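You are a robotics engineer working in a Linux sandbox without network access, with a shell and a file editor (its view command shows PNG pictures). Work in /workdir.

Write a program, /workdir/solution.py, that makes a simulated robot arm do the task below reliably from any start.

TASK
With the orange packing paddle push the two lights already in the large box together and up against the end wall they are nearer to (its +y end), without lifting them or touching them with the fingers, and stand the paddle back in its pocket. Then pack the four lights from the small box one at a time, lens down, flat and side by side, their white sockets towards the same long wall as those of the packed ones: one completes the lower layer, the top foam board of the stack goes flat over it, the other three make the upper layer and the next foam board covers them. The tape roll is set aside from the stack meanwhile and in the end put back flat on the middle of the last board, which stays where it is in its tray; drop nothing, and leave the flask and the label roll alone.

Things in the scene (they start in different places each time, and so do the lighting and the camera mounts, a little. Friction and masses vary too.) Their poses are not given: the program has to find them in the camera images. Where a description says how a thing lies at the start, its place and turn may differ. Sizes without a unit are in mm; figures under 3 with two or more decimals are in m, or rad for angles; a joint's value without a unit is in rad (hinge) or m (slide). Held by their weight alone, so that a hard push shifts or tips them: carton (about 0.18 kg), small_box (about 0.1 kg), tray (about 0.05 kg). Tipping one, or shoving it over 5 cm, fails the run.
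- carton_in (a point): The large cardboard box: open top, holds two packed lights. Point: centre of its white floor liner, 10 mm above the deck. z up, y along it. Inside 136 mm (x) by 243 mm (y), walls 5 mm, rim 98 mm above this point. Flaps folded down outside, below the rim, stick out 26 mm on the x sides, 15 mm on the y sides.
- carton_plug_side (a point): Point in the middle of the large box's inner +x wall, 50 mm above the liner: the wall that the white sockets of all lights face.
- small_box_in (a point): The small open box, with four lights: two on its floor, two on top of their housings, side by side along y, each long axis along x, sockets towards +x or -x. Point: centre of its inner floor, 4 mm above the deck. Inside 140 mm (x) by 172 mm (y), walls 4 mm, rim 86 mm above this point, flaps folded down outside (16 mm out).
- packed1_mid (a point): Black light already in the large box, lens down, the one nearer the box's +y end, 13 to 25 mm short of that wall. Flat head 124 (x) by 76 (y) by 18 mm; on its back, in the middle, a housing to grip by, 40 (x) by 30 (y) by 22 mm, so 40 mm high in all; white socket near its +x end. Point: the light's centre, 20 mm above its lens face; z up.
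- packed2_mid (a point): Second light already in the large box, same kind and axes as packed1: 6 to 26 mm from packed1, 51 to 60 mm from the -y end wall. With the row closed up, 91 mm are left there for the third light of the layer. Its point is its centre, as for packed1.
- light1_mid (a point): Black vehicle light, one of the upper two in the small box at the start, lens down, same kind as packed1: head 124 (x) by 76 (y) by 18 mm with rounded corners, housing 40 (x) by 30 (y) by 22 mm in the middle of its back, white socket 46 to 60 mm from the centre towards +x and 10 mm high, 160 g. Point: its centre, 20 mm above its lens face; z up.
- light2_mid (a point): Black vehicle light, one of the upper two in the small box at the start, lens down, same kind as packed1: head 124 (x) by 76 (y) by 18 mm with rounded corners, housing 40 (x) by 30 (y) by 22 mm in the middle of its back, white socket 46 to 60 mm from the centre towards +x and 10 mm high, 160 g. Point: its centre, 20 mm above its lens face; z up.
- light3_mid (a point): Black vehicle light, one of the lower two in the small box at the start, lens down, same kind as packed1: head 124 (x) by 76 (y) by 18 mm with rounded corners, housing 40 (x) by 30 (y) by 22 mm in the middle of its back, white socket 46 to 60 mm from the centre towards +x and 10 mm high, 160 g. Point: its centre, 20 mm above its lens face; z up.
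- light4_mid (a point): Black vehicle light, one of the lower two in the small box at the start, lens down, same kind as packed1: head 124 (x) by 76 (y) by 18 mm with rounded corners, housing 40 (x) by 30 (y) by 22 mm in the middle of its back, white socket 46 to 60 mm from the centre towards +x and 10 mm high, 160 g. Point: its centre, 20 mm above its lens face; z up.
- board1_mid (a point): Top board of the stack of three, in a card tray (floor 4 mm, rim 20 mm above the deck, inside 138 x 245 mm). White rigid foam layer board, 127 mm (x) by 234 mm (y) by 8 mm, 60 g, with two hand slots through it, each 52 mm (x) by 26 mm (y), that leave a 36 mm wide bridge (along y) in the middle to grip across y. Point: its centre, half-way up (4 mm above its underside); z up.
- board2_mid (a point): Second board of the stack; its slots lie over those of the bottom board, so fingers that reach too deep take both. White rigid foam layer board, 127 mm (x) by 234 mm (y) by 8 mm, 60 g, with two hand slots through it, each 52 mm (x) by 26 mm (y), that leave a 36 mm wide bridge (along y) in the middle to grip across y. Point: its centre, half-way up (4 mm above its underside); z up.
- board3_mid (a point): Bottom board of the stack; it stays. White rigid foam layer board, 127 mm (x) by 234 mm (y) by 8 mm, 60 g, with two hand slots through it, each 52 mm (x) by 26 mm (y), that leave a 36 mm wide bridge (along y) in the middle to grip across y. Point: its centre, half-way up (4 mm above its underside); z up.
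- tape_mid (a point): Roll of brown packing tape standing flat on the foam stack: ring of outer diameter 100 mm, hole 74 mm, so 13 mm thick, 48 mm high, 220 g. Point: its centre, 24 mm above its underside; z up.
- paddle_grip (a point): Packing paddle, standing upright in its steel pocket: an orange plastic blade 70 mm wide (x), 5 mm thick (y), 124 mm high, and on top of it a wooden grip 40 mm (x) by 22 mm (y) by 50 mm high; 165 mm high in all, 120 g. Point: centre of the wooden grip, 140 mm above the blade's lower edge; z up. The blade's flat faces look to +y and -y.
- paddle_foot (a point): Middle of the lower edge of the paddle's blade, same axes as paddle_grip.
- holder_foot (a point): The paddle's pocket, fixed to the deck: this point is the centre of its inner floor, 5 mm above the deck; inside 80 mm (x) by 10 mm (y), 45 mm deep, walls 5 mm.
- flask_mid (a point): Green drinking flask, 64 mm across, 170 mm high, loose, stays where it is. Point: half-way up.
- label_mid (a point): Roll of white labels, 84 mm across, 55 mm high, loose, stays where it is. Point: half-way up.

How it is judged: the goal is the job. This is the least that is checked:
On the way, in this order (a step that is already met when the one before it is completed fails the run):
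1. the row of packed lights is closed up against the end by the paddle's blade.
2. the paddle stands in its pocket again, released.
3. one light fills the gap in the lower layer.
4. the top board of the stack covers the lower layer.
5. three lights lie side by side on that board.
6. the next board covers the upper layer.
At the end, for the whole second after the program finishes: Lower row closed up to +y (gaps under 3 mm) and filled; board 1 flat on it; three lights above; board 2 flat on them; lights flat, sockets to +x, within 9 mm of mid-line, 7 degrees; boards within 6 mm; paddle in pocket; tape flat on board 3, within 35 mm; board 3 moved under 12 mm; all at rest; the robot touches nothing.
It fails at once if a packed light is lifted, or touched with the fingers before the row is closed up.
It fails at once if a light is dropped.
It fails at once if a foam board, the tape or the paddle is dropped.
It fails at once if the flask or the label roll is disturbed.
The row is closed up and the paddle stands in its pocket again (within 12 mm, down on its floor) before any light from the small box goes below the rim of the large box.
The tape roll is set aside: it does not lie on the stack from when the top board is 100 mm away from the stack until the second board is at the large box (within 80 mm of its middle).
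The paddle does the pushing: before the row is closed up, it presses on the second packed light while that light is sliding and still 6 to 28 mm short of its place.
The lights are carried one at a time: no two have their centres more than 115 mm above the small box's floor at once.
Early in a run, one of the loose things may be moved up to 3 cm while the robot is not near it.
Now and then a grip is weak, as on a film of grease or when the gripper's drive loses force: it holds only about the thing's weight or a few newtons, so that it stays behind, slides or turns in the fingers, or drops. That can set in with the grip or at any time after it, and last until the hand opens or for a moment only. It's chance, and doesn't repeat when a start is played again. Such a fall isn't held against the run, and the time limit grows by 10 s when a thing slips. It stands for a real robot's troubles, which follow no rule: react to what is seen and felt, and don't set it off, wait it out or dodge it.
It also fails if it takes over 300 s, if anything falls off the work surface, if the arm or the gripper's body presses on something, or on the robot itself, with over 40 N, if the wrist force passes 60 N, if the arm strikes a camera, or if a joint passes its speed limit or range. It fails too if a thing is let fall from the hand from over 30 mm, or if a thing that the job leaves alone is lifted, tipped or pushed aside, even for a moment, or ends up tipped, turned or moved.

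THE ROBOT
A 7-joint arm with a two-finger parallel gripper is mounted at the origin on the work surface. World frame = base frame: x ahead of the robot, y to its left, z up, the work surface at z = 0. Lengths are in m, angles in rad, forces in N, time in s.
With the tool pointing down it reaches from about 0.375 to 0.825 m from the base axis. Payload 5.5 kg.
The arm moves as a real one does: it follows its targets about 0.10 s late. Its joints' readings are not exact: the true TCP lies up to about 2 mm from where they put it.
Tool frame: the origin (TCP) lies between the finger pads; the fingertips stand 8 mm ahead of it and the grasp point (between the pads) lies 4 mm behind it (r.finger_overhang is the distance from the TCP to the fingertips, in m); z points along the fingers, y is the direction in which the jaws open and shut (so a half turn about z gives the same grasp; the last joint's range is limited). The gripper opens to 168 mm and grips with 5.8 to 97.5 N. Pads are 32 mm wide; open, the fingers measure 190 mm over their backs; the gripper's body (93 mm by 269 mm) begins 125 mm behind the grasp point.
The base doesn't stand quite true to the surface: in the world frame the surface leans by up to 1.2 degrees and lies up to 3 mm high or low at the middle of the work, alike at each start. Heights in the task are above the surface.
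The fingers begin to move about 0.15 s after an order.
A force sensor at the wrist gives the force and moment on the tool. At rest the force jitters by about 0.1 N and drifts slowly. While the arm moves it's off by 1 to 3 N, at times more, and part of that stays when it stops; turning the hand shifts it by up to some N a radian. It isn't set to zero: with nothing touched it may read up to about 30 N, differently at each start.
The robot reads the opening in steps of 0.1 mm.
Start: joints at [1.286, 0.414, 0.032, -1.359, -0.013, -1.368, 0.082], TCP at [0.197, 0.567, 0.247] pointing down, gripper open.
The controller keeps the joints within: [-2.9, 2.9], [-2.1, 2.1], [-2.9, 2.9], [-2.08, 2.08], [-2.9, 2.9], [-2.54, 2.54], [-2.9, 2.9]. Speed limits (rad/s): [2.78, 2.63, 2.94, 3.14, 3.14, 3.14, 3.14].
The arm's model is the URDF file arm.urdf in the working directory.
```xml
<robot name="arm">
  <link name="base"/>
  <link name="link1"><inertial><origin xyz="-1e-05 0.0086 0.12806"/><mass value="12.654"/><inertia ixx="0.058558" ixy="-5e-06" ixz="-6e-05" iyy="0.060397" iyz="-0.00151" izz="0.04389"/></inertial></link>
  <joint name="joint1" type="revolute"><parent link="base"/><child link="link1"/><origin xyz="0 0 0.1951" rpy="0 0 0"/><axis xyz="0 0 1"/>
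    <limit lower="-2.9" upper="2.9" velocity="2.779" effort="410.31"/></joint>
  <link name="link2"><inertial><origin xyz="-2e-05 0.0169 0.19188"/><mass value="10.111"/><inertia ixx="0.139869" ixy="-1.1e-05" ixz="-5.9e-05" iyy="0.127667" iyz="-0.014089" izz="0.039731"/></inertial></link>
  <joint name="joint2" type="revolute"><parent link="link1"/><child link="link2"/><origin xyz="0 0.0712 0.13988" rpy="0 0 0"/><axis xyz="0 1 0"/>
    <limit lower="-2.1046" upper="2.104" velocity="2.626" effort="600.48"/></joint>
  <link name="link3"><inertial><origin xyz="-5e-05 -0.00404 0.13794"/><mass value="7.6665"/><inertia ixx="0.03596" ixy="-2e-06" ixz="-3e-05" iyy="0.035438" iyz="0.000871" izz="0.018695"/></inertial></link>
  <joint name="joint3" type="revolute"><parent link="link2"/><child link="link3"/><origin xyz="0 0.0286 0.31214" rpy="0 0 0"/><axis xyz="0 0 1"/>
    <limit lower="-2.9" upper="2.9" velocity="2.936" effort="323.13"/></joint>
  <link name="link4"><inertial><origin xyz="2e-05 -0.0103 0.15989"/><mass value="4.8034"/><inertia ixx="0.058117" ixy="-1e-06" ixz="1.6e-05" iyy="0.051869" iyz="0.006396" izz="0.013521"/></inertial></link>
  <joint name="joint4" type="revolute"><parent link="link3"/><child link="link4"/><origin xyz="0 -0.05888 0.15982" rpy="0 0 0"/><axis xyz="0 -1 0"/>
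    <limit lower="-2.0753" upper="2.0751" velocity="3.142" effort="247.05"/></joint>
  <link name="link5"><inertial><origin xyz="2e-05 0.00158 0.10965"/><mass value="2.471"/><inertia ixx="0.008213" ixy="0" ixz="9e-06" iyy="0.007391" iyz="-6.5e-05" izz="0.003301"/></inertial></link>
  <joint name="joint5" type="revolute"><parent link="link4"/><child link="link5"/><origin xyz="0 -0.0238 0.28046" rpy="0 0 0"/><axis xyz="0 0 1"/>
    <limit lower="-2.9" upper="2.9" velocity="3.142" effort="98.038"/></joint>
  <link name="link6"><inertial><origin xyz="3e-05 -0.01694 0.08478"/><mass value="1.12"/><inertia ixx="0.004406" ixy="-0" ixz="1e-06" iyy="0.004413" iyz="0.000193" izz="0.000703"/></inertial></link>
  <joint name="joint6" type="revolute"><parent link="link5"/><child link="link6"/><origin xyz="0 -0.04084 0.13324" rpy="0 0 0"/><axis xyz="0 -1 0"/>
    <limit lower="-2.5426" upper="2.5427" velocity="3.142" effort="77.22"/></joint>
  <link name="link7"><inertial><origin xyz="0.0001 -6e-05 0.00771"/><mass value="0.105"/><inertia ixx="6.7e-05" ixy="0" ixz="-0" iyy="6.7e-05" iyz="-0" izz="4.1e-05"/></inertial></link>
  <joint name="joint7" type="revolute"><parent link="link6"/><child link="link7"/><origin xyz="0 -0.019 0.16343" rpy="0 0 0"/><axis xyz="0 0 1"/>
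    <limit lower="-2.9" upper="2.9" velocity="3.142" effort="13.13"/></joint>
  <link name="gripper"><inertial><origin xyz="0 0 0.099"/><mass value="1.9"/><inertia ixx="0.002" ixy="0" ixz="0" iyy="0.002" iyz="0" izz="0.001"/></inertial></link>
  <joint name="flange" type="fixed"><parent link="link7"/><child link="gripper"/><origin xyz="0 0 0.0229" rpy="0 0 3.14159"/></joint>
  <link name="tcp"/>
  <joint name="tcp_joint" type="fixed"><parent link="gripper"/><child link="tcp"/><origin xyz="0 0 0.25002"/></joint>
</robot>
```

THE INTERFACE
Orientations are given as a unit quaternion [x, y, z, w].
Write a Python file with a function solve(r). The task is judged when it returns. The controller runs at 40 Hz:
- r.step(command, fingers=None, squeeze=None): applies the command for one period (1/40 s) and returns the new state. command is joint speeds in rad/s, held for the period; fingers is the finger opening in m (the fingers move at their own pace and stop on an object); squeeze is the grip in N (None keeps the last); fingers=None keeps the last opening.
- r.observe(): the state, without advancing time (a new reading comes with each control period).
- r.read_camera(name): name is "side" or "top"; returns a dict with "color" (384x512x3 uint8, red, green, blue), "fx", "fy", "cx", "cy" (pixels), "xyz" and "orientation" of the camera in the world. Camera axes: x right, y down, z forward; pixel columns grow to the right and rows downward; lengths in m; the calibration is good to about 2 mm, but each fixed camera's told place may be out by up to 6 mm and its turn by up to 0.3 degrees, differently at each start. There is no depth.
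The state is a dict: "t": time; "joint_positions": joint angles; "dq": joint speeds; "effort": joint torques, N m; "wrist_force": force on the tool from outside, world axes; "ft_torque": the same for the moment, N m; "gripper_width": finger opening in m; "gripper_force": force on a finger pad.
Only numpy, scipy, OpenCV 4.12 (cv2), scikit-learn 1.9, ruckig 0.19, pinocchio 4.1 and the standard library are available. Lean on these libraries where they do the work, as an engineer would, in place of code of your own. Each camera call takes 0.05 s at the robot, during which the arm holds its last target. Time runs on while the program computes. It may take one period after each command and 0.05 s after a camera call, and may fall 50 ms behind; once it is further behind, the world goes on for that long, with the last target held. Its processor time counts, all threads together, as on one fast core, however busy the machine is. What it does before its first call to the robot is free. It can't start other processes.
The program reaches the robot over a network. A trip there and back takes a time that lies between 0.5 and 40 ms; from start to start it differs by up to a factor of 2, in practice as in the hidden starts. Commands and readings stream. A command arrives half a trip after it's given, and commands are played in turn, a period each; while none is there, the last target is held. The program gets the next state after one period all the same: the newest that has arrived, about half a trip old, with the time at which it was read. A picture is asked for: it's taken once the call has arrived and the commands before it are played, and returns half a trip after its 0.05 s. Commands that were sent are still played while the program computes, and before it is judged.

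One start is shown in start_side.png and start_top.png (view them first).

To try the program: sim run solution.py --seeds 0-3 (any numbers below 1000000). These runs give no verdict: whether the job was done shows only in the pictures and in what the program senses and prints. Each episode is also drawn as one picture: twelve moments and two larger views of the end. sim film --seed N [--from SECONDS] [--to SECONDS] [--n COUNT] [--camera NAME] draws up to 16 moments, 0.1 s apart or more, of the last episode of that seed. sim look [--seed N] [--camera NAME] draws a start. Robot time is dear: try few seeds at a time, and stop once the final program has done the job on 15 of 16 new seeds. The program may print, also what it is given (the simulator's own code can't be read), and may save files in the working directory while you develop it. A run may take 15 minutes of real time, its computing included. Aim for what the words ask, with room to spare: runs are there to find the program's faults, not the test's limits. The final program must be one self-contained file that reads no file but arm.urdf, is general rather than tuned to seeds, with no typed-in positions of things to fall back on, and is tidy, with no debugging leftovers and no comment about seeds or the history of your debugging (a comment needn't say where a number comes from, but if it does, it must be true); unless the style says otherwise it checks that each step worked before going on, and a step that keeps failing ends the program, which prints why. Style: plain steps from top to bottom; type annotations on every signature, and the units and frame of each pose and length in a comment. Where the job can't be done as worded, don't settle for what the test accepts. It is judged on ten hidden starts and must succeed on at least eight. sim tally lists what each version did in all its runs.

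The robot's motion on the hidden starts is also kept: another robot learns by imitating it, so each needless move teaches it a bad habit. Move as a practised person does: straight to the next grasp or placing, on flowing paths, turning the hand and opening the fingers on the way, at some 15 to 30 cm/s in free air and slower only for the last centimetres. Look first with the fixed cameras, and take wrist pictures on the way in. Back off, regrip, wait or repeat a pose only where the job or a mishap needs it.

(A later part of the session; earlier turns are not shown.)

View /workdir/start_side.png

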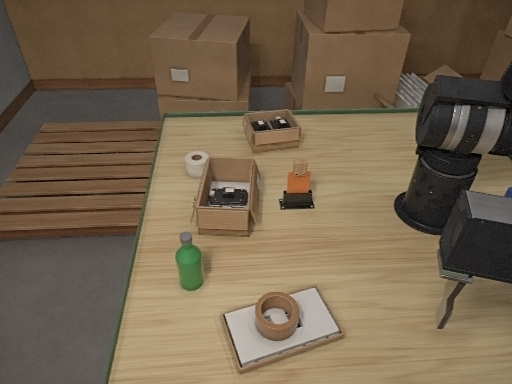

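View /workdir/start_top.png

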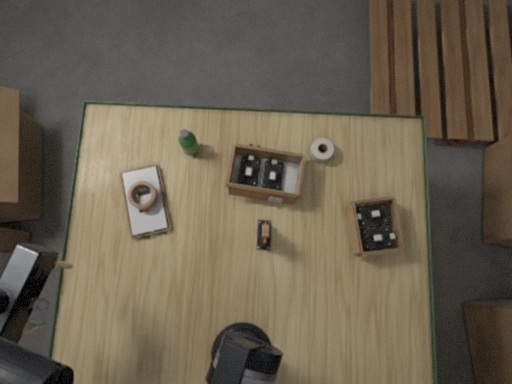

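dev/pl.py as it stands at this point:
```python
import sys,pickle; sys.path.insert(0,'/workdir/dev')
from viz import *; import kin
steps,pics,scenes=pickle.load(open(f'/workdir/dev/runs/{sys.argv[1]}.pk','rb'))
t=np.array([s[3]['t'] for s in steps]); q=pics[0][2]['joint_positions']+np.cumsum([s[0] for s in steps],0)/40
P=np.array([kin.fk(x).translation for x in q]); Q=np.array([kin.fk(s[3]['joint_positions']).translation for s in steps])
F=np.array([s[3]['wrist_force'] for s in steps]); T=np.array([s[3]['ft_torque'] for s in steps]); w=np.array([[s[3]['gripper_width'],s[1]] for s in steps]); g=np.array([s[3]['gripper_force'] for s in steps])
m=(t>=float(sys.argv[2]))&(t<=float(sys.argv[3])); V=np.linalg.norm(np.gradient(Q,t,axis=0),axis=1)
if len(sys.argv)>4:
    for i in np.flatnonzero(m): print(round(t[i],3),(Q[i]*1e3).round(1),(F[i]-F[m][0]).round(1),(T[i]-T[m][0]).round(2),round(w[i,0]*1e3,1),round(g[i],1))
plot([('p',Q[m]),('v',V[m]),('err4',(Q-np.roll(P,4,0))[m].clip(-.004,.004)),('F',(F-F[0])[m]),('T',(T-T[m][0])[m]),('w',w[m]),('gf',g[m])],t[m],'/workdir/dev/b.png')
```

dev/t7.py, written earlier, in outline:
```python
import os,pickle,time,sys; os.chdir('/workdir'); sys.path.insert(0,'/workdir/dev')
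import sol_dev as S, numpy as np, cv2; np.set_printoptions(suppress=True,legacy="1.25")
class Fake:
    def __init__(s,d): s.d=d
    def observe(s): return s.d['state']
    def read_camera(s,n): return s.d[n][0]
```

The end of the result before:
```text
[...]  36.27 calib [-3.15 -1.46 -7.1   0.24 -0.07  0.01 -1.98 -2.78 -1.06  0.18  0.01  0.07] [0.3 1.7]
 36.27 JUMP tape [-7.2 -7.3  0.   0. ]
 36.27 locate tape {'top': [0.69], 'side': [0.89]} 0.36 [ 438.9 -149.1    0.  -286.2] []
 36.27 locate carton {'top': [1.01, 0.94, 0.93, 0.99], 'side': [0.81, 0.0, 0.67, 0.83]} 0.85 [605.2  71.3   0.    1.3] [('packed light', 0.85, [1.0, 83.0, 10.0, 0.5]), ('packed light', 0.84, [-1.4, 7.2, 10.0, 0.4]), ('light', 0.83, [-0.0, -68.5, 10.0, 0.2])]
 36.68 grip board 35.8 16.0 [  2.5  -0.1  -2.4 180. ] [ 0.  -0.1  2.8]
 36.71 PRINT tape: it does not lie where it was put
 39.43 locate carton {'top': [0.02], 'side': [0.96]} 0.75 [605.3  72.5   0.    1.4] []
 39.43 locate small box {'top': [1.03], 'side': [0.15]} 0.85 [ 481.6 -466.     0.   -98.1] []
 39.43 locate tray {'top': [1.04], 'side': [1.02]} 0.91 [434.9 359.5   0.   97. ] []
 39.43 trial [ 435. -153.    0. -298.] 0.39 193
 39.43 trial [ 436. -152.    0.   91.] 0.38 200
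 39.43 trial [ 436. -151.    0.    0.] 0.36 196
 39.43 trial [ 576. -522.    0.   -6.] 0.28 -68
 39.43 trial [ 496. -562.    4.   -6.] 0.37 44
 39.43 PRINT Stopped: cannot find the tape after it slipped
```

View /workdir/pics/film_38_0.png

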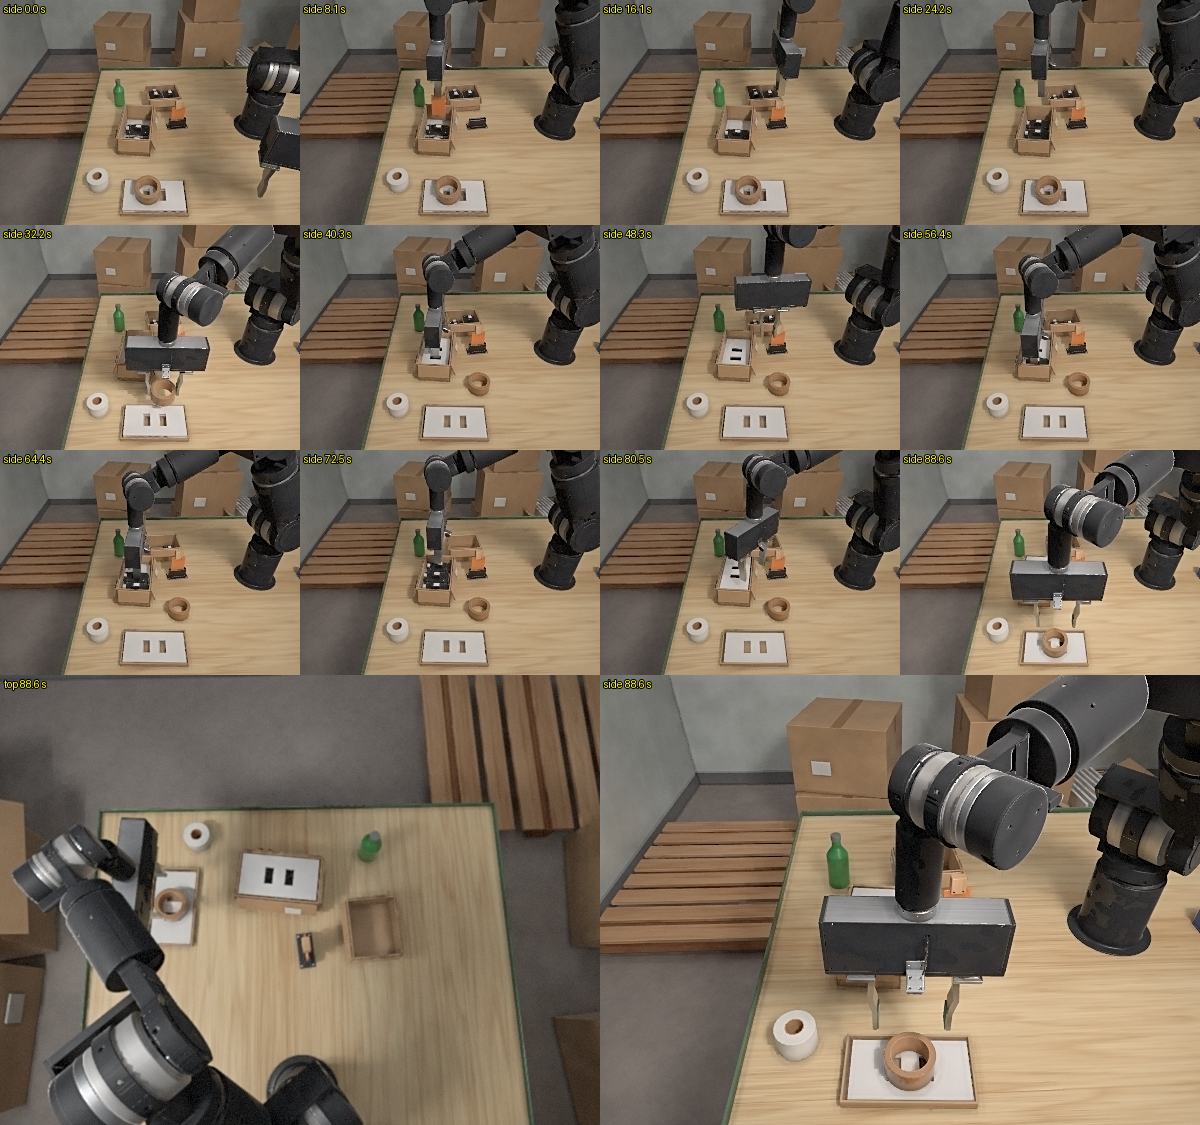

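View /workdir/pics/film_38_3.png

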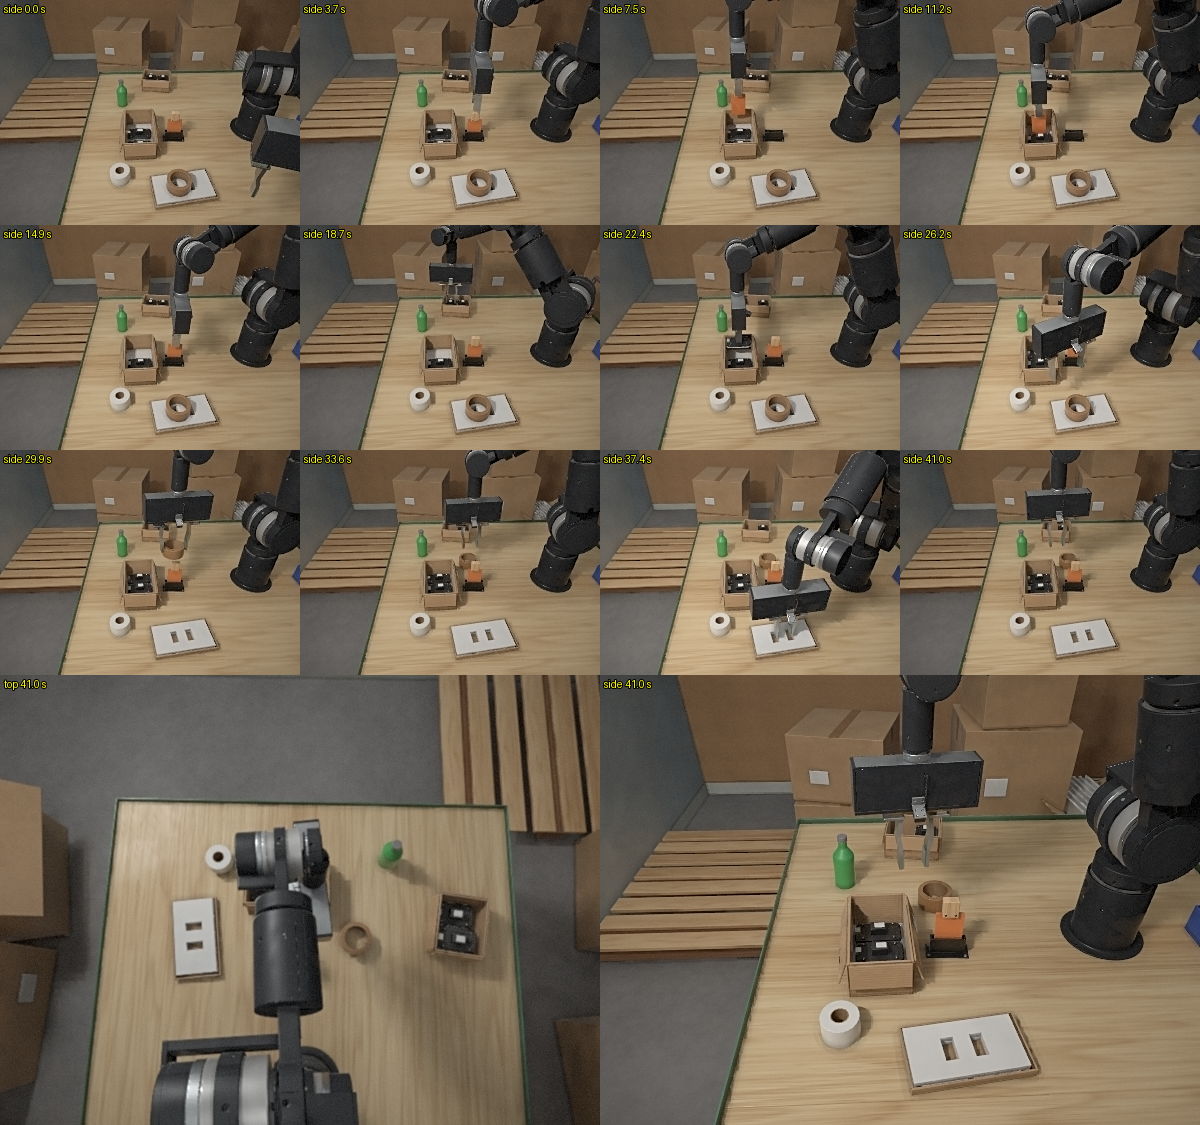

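```bash
cd /workdir; python dev/pl.py 28053 21.5 23.0 p; echo; python dev/pl.py 28053 44.5 45.2 p; echo;  python dev/pl.py 26321 5.5 12 p | awk 'NR%6==0'
```

```bash
cd /workdir/dev; cat > replay.py <<'E'
from t7 import *
import glob
SH={'carton':S.CARTON,'packed light':S.LIGHT,'light':S.LIGHT,'small box':S.SMALL_BOX,'tray':S.TRAY,'board':S.BOARD,'tape':S.TAPE,'pocket':S.POCKET,'paddle':S.PADDLE,'flask':S.FLASK,'label roll':S.LABEL_ROLL}
class RP:
    finger_overhang=.008
    def __init__(s,pics): s.pics=pics; s.i=0
    def observe(s): return s.pics[s.i][2]
    def read_camera(s,n): return s.pics[s.i+(n=='side')][1]
def load(key):
    steps,pics,scenes=pickle.load(open(f'/workdir/dev/runs/{key}.pk','rb')); r=RP(pics); sc=S.Scene(S.Arm(r)); return steps,pics,scenes,r,sc
def goto(sc,r,snap):
    i,err,things=snap; r.i=i; sc.arm.state=r.observe(); sc.arm.opening=sc.arm.state['gripper_width']; sc.errors=dict(err)
    sc.things=[S.Thing(n,SH[n],p.copy()) for n,p,h,_ in things]; by={t.name:t for t in sc.things}; sc.held=None
    for t,(n,p,h,held) in zip(sc.things,things): t.holder=by.get(h)
    sc.look(); return by
E
cat > b1.py <<'E'
from replay import *
from multiprocessing import Pool
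def collect(key):
    steps,pics,scenes,r,sc=load(key); S.survey(sc); out=[(dict(s.pixels),s.point,s.covariance,0) for s in sc.sightings if len(s.pixels)==2]; yaws=[]
    for sn in scenes[1:]:
        goto(sc,r,sn); L=[]; S.LOG=lambda *a:L.append(a); n=len(sc.sightings)
        if abs(sc.arm.state['dq']).max()>.02: continue
        sc.calibrate(); out+=[(dict(s.pixels),s.point,s.covariance,sc.body[3]) for s in sc.sightings[n:]]; yaws+=[(a[1],a[2][3],a[3][2],*sc.body) for a in L if a[0]=='hand']
    return sc.told,out,yaws
if __name__=='__main__':
    keys=sys.argv[1:] or [f[9:-3] for f in glob.glob('dev/runs/*.pk')]; D=Pool(4).map(collect,keys)
    def res(x,parts=False):
        R=[]; G=[]
        for k,(told,ss,_) in enumerate(D):
            e=x[3+12*k:15+12*k]; cams={n:told[n].corrected(v) for n,v in zip(('top','side'),(e*S.MOUNT_DOUBT).reshape(2,6))}
            for px,p,c,yaw in ss:
                if len(px)==2: g=cams['top'].point(px['top'],p[2])-cams['side'].point(px['side'],p[2])
                else:
                    (n,u),=px.items(); q=p+S.turn(yaw)@x[:3]*1e-3; g=cams[n].point(u,q[2])-q
                R+=list(np.linalg.solve(np.linalg.cholesky(c),g[:2])); G.append((k,list(px),p.round(2),round(yaw,1),(g[:2]*1e3).round(1)))
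            R+=list(e)
        return G if parts else np.array(R)
    o=S.least_squares(res,np.zeros(3+12*len(D)),loss='soft_l1'); print(o.x[:3],np.sqrt(np.diag(np.linalg.inv(o.jac.T@o.jac)))[:3]); print((o.x[3:].reshape(-1,12)*S.MOUNT_DOUBT*np.tile([1e3]*3+[57.3]*3,2)).round(2))
    for g in res(o.x,True):
        if g[0]<2 and len(g[1])==1: print(*g)
    Y=[y for d in D for y in d[2]]
    for n in('top','side'):
        for lo,hi in((-9,-.8),(-.8,.8),(.8,2.3),(2.3,9)):
            v=[y[1] for y in Y if y[0]==n and lo<y[6]<hi]
            if v: print(n,lo,len(v),np.median(v),np.std(v).round(2))
E
OMP_NUM_THREADS=1 python b1.py
```

```text
21.517 [625.1 -15.4  54.9] [0. 0. 0.] [0. 0. 0.] 29.9 16.0
21.542 [625.2 -15.4  54.1] [-0.2  0.3  0.6] [-0.   -0.01  0.  ] 29.9 16.0
21.567 [625.4 -15.4  53.6] [0.8 0.6 0.1] [-0.01 -0.   -0.  ] 29.9 16.0
21.592 [625.7 -15.5  53.1] [0.6 0.1 0.5] [-0.01 -0.02  0.  ] 29.9 16.0
21.617 [626.  -15.5  52.8] [0.6 0.3 0.8] [-0.01 -0.02  0.01] 29.9 16.0
21.642 [626.3 -15.5  52.6] [0.7 0.6 0.8] [-0.   -0.03  0.01] 29.9 16.0
21.667 [626.5 -15.5  52.3] [0.8 0.5 0.7] [-0.   -0.03  0.  ] 29.9 16.0
21.692 [626.7 -15.5  52. ] [0.3 0.  1.6] [-0.04 -0.02  0.  ] 29.9 16.0
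21.717 [626.9 -15.5  51.5] [ 0.8 -0.2  1.5] [-0.04 -0.02 -0.  ] 29.9 16.0
21.742 [627.  -15.3  51.1] [ 0.7 -0.   1.4] [-0.04 -0.02  0.01] 29.9 16.0
21.767 [627.  -14.9  50.6] [1.  0.6 1.9] [-0.04 -0.02  0.  ] 29.9 16.0
21.792 [627.  -14.5  49.9] [0.7 0.6 1.7] [-0.03 -0.02  0.01] 29.9 16.0
21.817 [627.  -14.   49.3] [1.4 0.3 1.5] [-0.02 -0.02  0.01] 29.9 16.0
21.842 [627.  -13.4  48.6] [1.2 0.2 1.8] [-0.02 -0.01  0.01] 29.9 16.0
21.867 [627.  -12.7  47.8] [ 0.8 -0.1  2.2] [-0.01 -0.01  0.  ] 29.9 16.0
21.892 [627.  -12.   47.1] [ 0.6 -0.6  1.1] [-0.02 -0.02 -0.  ] 29.9 16.0
21.917 [627.  -11.4  46.4] [0.3 0.5 3.3] [-0.05  0.05 -0.02] 29.9 16.0
21.942 [626.9 -10.9  45.7] [-0.6 -0.7  7.3] [-0.43  0.11 -0.09] 29.9 16.0
21.967 [626.8 -10.6  45. ] [-2.8 -4.4  7.1] [-1.42  0.49 -0.11] 29.9 16.0
21.992 [626.9 -10.6  44.7] [-3.3 -4.3 34. ] [-1.27  0.93 -0.15] 29.9 16.0
22.017 [627.  -10.6  44.3] [-2.8 -3.7 30.7] [-1.17  0.97 -0.18] 29.9 16.0
22.042 [627.  -10.6  44.2] [-2.3 -3.8 32.4] [-1.17  0.79 -0.17] 29.9 16.0
22.067 [627.  -10.6  44.2] [-1.1 -1.5 28.7] [-0.45  0.49 -0.17] 29.9 16.0
22.092 [627.  -10.6  44.2] [-1.4 -1.3 29.5] [-0.44  0.51 -0.17] 29.9 16.0
22.117 [627.  -10.6  44.2] [-1.3 -1.6 29.7] [-0.48  0.52 -0.17] 29.9 16.0
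22.142 [627.  -10.6  44.2] [-1.2 -1.4 29.8] [-0.48  0.52 -0.17] 29.9 16.0
22.167 [627.  -10.6  44.2] [-1.5 -1.5 29.6] [-0.47  0.52 -0.17] 29.9 16.0
22.192 [627.  -10.6  44.2] [-1.3 -1.3 29.5] [-0.47  0.52 -0.17] 29.9 16.0
22.217 [627.  -10.6  44.2] [-1.3 -1.5 29.6] [-0.47  0.52 -0.17] 29.9 16.0
22.242 [627.  -10.6  44.2] [-1.4 -1.3 29.4] [-0.47  0.52 -0.18] 29.9 16.0
22.267 [627.  -10.6  44.2] [-1.3 -1.3 29.6] [-0.47  0.52 -0.17] 29.9 16.0
22.292 [627.  -10.6  44.2] [-1.4 -1.6 29.3] [-0.47  0.52 -0.17] 29.9 16.0
22.317 [627.  -10.6  44.2] [-1.4 -1.4 29.6] [-0.48  0.52 -0.17] 29.9 16.0
22.342 [627.  -10.6  44.2] [-1.1 -1.3 29.5] [-0.47  0.52 -0.18] 29.9 16.0
22.367 [627.  -10.6  44.2] [-1.3 -1.1 29.7] [-0.47  0.52 -0.17] 29.9 16.0
22.392 [627.  -10.6  44.2] [-1.4 -1.7 29.4] [-0.47  0.51 -0.18] 29.9 16.0
22.417 [627.  -10.6  44.2] [-1.4 -1.5 29.6] [-0.47  0.52 -0.17] 29.9 16.0
22.542 [626.9 -10.5  44. ] [0.  0.2 2.1] [0.03 0.04 0.01] 41.3 0.0
22.567 [626.9 -10.5  44.1] [ 1.  -0.3  3.6] [-0.02 -0.06  0.  ] 41.9 0.0
22.592 [626.9 -10.5  44. ] [0.2 0.2 2.8] [0.02 0.01 0.01] 42.3 0.0
22.617 [626.9 -10.5  44.1] [ 0.5 -0.1  3.2] [-0.01 -0.03  0.01] 42.6 0.0
22.642 [626.9 -10.5  44. ] [0.2 0.  2.7] [ 0.01 -0.    0.  ] 42.7 0.0
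22.667 [626.9 -10.5  44. ] [ 0.3 -0.3  3.1] [-0.01 -0.03 -0.  ] 42.9 0.0
22.692 [626.9 -10.6  44.1] [ 0.3 -0.   2.8] [ 0.   -0.01  0.01] 42.9 0.0
22.717 [626.9 -10.5  44.1] [ 0.6 -0.1  3. ] [-0.01 -0.03  0.  ] 43.0 0.0
22.742 [626.9 -10.5  44.1] [ 0.5 -0.1  2.9] [-0.   -0.01  0.  ] 43.0 0.0
22.767 [626.9 -10.5  44.1] [ 0.5 -0.1  2.9] [-0.   -0.02 -0.  ] 43.0 0.0
22.792 [626.9 -10.5  44. ] [0.5 0.1 2.6] [ 0.   -0.02  0.01] 43.0 0.0
22.817 [626.9 -10.5  44. ] [0.8 0.4 2.5] [ 0.01 -0.02  0.  ] 43.0 0.0
22.842 [626.9 -10.5  44. ] [ 0.8 -0.   2.7] [-0.02 -0.02  0.  ] 43.0 0.0
22.867 [626.9 -10.4  44.1] [1.  0.6 2.7] [ 0.01 -0.01  0.  ] 43.0 0.0
22.892 [627.  -10.3  44.1] [0.8 0.6 2.9] [ 0.01 -0.01  0.01] 43.0 0.0
22.917 [627.1 -10.2  44.2] [0.4 0.2 3.1] [ 0.01 -0.01  0.  ] 43.0 0.0
22.942 [627.3 -10.2  44.2] [0.4 0.4 3. ] [ 0.   -0.02  0.  ] 43.0 0.0
22.967 [627.4 -10.1  44.3] [ 0.2 -0.3  2.7] [-0.01 -0.02  0.  ] 43.0 0.0
22.992 [627.6 -10.1  44.4] [0.3 0.1 2.9] [-0.01 -0.03  0.  ] 43.0 0.0

44.558 [ 437.6 -221.6   77.5] [0. 0. 0.] [0. 0. 0.] 29.9 15.9
44.583 [ 437.6 -221.6   77.5] [-0.4 -0.2 -0.1] [0.02 0.02 0.07] 29.9 16.0
44.608 [ 437.6 -221.6   77.5] [-0.5 -0.3  0.2] [-0.01  0.05  0.08] 29.9 16.0
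44.633 [ 437.6 -221.6   77.5] [-0.5 -0.5  0.2] [-0.04  0.05  0.08] 29.9 16.0
44.658 [ 437.6 -221.6   77.4] [-0.2 -0.3 -0.1] [-0.06  0.06  0.07] 29.9 16.0
44.683 [ 437.6 -221.6   77.5] [-0.6 -0.4  0.1] [-0.07  0.05  0.07] 29.9 16.0
44.708 [ 437.6 -221.6   77.4] [-0.7 -0.5  0.1] [-0.06  0.06  0.08] 29.9 16.0
44.733 [ 437.6 -221.6   77.5] [-0.8 -0.3 -0.1] [-0.06  0.06  0.08] 29.9 16.0
44.758 [ 437.6 -221.6   77.5] [-0.6 -0.4  0.1] [-0.06  0.06  0.08] 29.9 16.0
44.783 [ 437.6 -221.6   77.5] [-0.6 -0.1  0.2] [-0.07  0.06  0.08] 29.9 16.0
44.808 [ 437.6 -221.6   77.5] [-0.4 -0.4 -1.4] [-0.03  0.04  0.08] 29.9 16.0
44.833 [ 437.3 -221.5   77.6] [ 1.4 -0.6 -2.5] [-0.06 -0.27  0.08] 29.9 16.0
44.858 [ 436.5 -221.2   78.1] [-0.2 -0.3 -3.1] [-0.02 -0.08  0.07] 29.9 16.0
44.883 [ 435.3 -220.8   79.1] [ 0.3  0.2 -3.7] [0.05 0.03 0.07] 29.9 16.0
44.908 [ 434.4 -220.5   80.7] [-0.4  1.3 -3.7] [0.08 0.11 0.07] 29.9 16.0
44.933 [ 433.8 -220.3   83.1] [-0.4  1.3 -4.7] [0.07 0.11 0.07] 29.9 16.0
44.958 [ 433.7 -220.4   86.1] [-0.   0.3 -4.4] [0.07 0.02 0.08] 29.9 16.0
44.983 [ 433.9 -220.6   89.7] [-0.   0.3 -3.4] [0.04 0.08 0.07] 29.7 16.0
45.008 [ 434.3 -220.8   93.8] [ 0.6 -0.6 -1.4] [0.05 0.11 0.09] 28.4 11.8
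45.033 [ 434.9 -221.2   98.3] [0.3 0.4 1.2] [ 0.03 -0.01  0.07] 22.9 0.0
45.058 [ 435.4 -221.5  103.1] [-2.2 -1.3  1.8] [0.09 0.17 0.08] 19.7 0.0
45.083 [ 436.7 -222.1  107.5] [-3.7 -0.3  6.2] [0.12 0.31 0.08] 17.8 0.0
45.108 [ 438.8 -223.   110.1] [ 2.7 -2.2  9.5] [-0.12 -0.36  0.08] 16.6 0.0
45.133 [ 439.9 -223.4  110.5] [ 0.8 -2.1  6.2] [-0.11 -0.17  0.08] 15.9 0.0
45.158 [ 440.4 -223.5  109.4] [ 1.4 -1.   2.1] [-0.   -0.18  0.09] 15.5 0.0
45.183 [ 439.8 -223.3  107.6] [ 1.3 -0.8  1.9] [-0.01 -0.13  0.09] 15.3 0.0

5.633 [ 416.  -154.6  143.9] [-0.1  0.2 -0.1] [-0.    0.01  0.  ] 54.0 0.0
5.783 [ 415.5 -155.5  143.8] [-0.1 -0.3 -0.5] [-0.  0.  0.] 49.3 0.0
6.075 [ 415.2 -156.4  143.8] [0.1 0.7 3.4] [ 0.42 -0.15 -0.01] 22.0 21.9
6.225 [ 414.8 -156.4  144.2] [ 0.5  0.5 -2.9] [-0.   -0.12  0.  ] 22.0 21.9
6.375 [ 412.6 -156.2  157.7] [-1.5  0.6 -3.6] [0.02 0.03 0.  ] 22.0 21.9
6.525 [ 414.7 -157.2  186.1] [ 0.4 -0.7 -1.9] [ 0.01 -0.    0.  ] 22.0 21.9
6.675 [ 415.6 -157.8  216.7] [-1.  -1.3 -1.8] [0.01 0.01 0.01] 22.0 21.9
6.825 [ 415.8 -158.   246.5] [-0.9  0.2 -3.4] [0.03 0.03 0.  ] 22.0 21.9
6.975 [ 419.  -156.6  274.3] [-2.3 -0.8 -0.3] [-0.14  0.14 -0.  ] 22.0 21.9
7.125 [ 431.7 -142.9  291.6] [-2.1  0.1  1.1] [-0.11  0.15 -0.01] 22.0 21.9
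7.275 [ 453.1 -116.1  294.7] [-0.2 -2.6 -2.4] [-0.05  0.09 -0.01] 22.0 21.9
7.425 [479.1 -83.5 293.6] [-0.3 -0.5 -1.8] [ 0.01  0.03 -0.01] 22.0 21.9
7.575 [505.7 -50.9 293.1] [-1.  -0.7 -1.9] [-0.    0.03 -0.02] 22.0 21.9
7.725 [531.8 -19.  292.9] [ 0.8 -0.5 -1. ] [ 0.05 -0.02 -0.02] 22.0 21.9
7.875 [553.2   7.  290.6] [ 0.7  1.5 -0.7] [ 0.15 -0.07 -0.03] 22.0 10.0
8.025 [561.8  20.9 279.7] [-0.9  2.1 -1. ] [ 0.09  0.05 -0.02] 22.0 22.0
8.175 [565.8  24.1 265.1] [ 0.3 -0.3 -1.4] [-0.01 -0.02 -0.02] 22.0 22.0
8.325 [564.8  23.8 249.9] [-0.8  0.2 -1.8] [-0.03  0.03 -0.02] 22.0 22.0
8.475 [565.1  23.9 234.7] [ 0.5 -0.  -2.5] [-0.02  0.01 -0.02] 22.0 22.0
8.625 [565.   24.1 219.1] [ 0.3  0.6 -1.8] [-0.02  0.02 -0.02] 22.0 22.0
8.775 [564.9  24.5 204. ] [ 0.3 -0.4 -2. ] [-0.02  0.02 -0.02] 22.0 22.0
8.925 [564.9  24.6 189. ] [-0.9  0.  -2.4] [-0.02  0.02 -0.03] 22.0 22.0
9.075 [564.7  24.6 174.1] [-0.3 -0.8 -2.1] [-0.03  0.02 -0.03] 22.0 22.0
9.225 [563.9  24.5 161.9] [ 0.7 -0.  -2.5] [-0.03  0.04 -0.01] 22.0 22.0
9.375 [564.6  24.6 157.8] [-0.4 -1.  -1.7] [-0.02  0.01 -0.02] 22.0 22.0
9.525 [565.   24.6 155. ] [-0.4 -0.2 -1.6] [-0.02  0.02 -0.02] 22.0 22.0
9.675 [564.4  24.6 151.8] [ 0.3 -0.2 -2.1] [-0.03  0.04 -0.02] 22.0 22.0
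9.825 [564.5  24.4 151.5] [-1.2  0.9 13.7] [ 0.39  0.49 -0.03] 22.0 22.0
9.975 [564.5  24.5 151.4] [0.1 0.  0.1] [-0.02 -0.01 -0.03] 28.7 0.0
10.125 [564.5  24.4 151.4] [-0.1 -0.1 -0. ] [-0.02  0.02 -0.02] 29.9 0.0
10.275 [565.1  24.5 150.7] [ 0.3 -0.9  0.1] [-0.02 -0.01 -0.03] 30.0 0.0
10.425 [564.4  24.5 147.9] [-0.1 -0.2 -0.2] [-0.02  0.03 -0.03] 30.0 0.0
10.575 [564.4  24.5 147.5] [-0.  -0.2  0.3] [-0.02  0.03 -0.02] 22.0 22.8
10.725 [564.4  24.5 147.5] [ 0.1 -0.4 -0.2] [-0.11  0.05 -0.01] 22.0 22.0
10.875 [564.3  26.8 147.5] [ 0.  -1.2 -0.3] [-0.32  0.01 -0.02] 22.0 22.0
11.025 [563.9  32.9 147.5] [-0.2 -3.3  4.4] [-1.15 -0.08 -0.02] 22.0 22.0
11.175 [563.5  39.1 147.5] [ 0.2 -5.   6. ] [-1.74 -0.18 -0.04] 22.0 22.1
11.325 [563.   45.  147.5] [ 0.4 -3.2  5. ] [-1.48 -0.13 -0.02] 22.0 22.0
11.475 [562.5  50.9 147.5] [ 0.8 -4.3  3.4] [-1.36 -0.13 -0.02] 22.0 22.0
11.625 [562.1  56.9 148.1] [-0.3 -2.  -2.5] [-0.5   0.04 -0.02] 22.0 22.0
11.775 [560.9  62.5 149.4] [ 0.1 -1.3 -2.3] [-0.43 -0.04 -0.03] 22.0 22.0
11.925 [559.5  68.1 150.1] [ 0.6 -1.6 -1.5] [-0.42 -0.08 -0.03] 22.0 22.0
```

```text
[ 0.37148157 -0.3440994   3.42087593] [0.13847363 0.131805   0.42579488]
[[-1.73  3.3  -1.43 -0.01  0.01 -0.05 -2.4  -6.46 -1.11  0.17 -0.02  0.06]
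 [-6.55 -0.74 -0.98 -0.03  0.04 -0.22 -2.39 -2.68  1.07 -0.22  0.23 -0.23]
 [ 0.33 -1.03 -3.9  -0.01  0.23 -0.08  0.41  1.61  4.11 -0.11 -0.06 -0.05]
 [ 2.37 -5.16  1.63 -0.2  -0.05 -0.25  0.65  1.22  2.86  0.01  0.01 -0.02]]
0 ['top'] [0.43 0.06 0.34] -0.1 [ 0.3 -0.4]
0 ['side'] [0.43 0.06 0.34] -0.1 [-1.2  0.2]
0 ['top'] [0.61 0.04 0.35] 0.0 [-0.4  0.3]
0 ['side'] [0.61 0.04 0.35] 0.0 [0.7 0.2]
0 ['top'] [0.43 0.06 0.34] -0.1 [ 0.2 -0.3]
0 ['side'] [0.43 0.06 0.34] -0.1 [0.1 0. ]
0 ['side'] [ 0.52 -0.47  0.27] -1.7 [-0.8 -1.1]
0 ['top'] [0.61 0.   0.24] 0.0 [-0.5 -0.3]
0 ['side'] [0.61 0.   0.24] 0.0 [3.9 4.5]
0 ['top'] [0.46 0.37 0.26] -1.5 [0.4 0.2]
0 ['side'] [0.46 0.37 0.26] -1.5 [-0.2 -0.2]
0 ['side'] [ 0.44 -0.15  0.23] -1.5 [0.2 0. ]
0 ['top'] [0.44 0.36 0.23] -1.5 [-0.1  0.7]
0 ['side'] [0.44 0.36 0.23] -1.5 [-0.  -0.4]
1 ['top'] [0.43 0.06 0.34] 0.2 [0.5 0.1]
1 ['side'] [0.43 0.06 0.34] 0.2 [-0.4 -0.3]
1 ['top'] [ 0.56 -0.16  0.35] -0.1 [-0.2 -0.4]
1 ['side'] [ 0.56 -0.16  0.35] -0.1 [-1.7  0.7]
1 ['top'] [0.43 0.06 0.34] 0.2 [ 0.9 -0.3]
1 ['side'] [0.43 0.06 0.34] 0.2 [-0.6  0.1]
1 ['side'] [ 0.47 -0.44  0.27] -1.7 [ 0.3 -1.4]
1 ['top'] [ 0.56 -0.2   0.24] -0.1 [ 0.2 -0.1]
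1 ['side'] [ 0.56 -0.2   0.24] -0.1 [-2.  -0.2]
1 ['top'] [0.54 0.41 0.26] 1.5 [-0.3 -0.3]
1 ['side'] [0.54 0.41 0.26] 1.5 [ 0.  -0.1]
1 ['top'] [0.54 0.24 0.23] 1.5 [-1.1  0.2]
1 ['side'] [0.54 0.24 0.23] 1.5 [-0.   0.1]
1 ['top'] [0.51 0.42 0.23] 1.5 [-0.1 -0. ]
1 ['side'] [0.51 0.42 0.23] 1.5 [ 0.  -0.3]
1 ['top'] [ 0.57 -0.13  0.26] -0.1 [ 0.4 -0. ]
1 ['side'] [ 0.57 -0.13  0.26] -0.1 [ 1.5 -0. ]
1 ['side'] [ 0.38 -0.42  0.27] 1.4 [-0.1  0.5]
1 ['top'] [ 0.57 -0.04  0.28] -0.1 [1.  0.1]
1 ['side'] [ 0.57 -0.04  0.28] -0.1 [ 0.2 -0.8]
1 ['side'] [ 0.47 -0.43  0.23] -1.7 [ 0.1 -1.5]
1 ['top'] [ 0.57 -0.12  0.28] -0.1 [ 0.1 -0. ]
1 ['side'] [ 0.57 -0.12  0.28] -0.1 [ 0.4 -0.6]
1 ['side'] [ 0.39 -0.42  0.23] 1.4 [0.1 0.1]
1 ['top'] [ 0.56 -0.2   0.28] -0.1 [-0.5  0.6]
1 ['side'] [ 0.56 -0.2   0.28] -0.1 [-0.5  3.9]
1 ['top'] [0.51 0.42 0.22] -1.7 [0.4 0.8]
1 ['side'] [0.51 0.42 0.22] -1.7 [0.7 0.5]
1 ['top'] [ 0.56 -0.13  0.3 ] -0.1 [ 0.1 -0.1]
1 ['side'] [ 0.56 -0.13  0.3 ] -0.1 [-0.1  0.3]
1 ['top'] [0.54 0.24 0.23] 1.5 [-1.9  0.2]
1 ['side'] [0.54 0.24 0.23] 1.5 [-0.   0.1]
1 ['top'] [0.51 0.42 0.24] 1.5 [-0.4 -0.2]
1 ['side'] [0.51 0.42 0.24] 1.5 [ 0.2 -0.4]
top -9 9 0.0 0.08
top -0.8 32 0.1 0.29
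top 0.8 10 0.25 0.15
side -9 17 0.3 0.34
side -0.8 32 0.1 0.51
side 0.8 19 0.3 0.2
```

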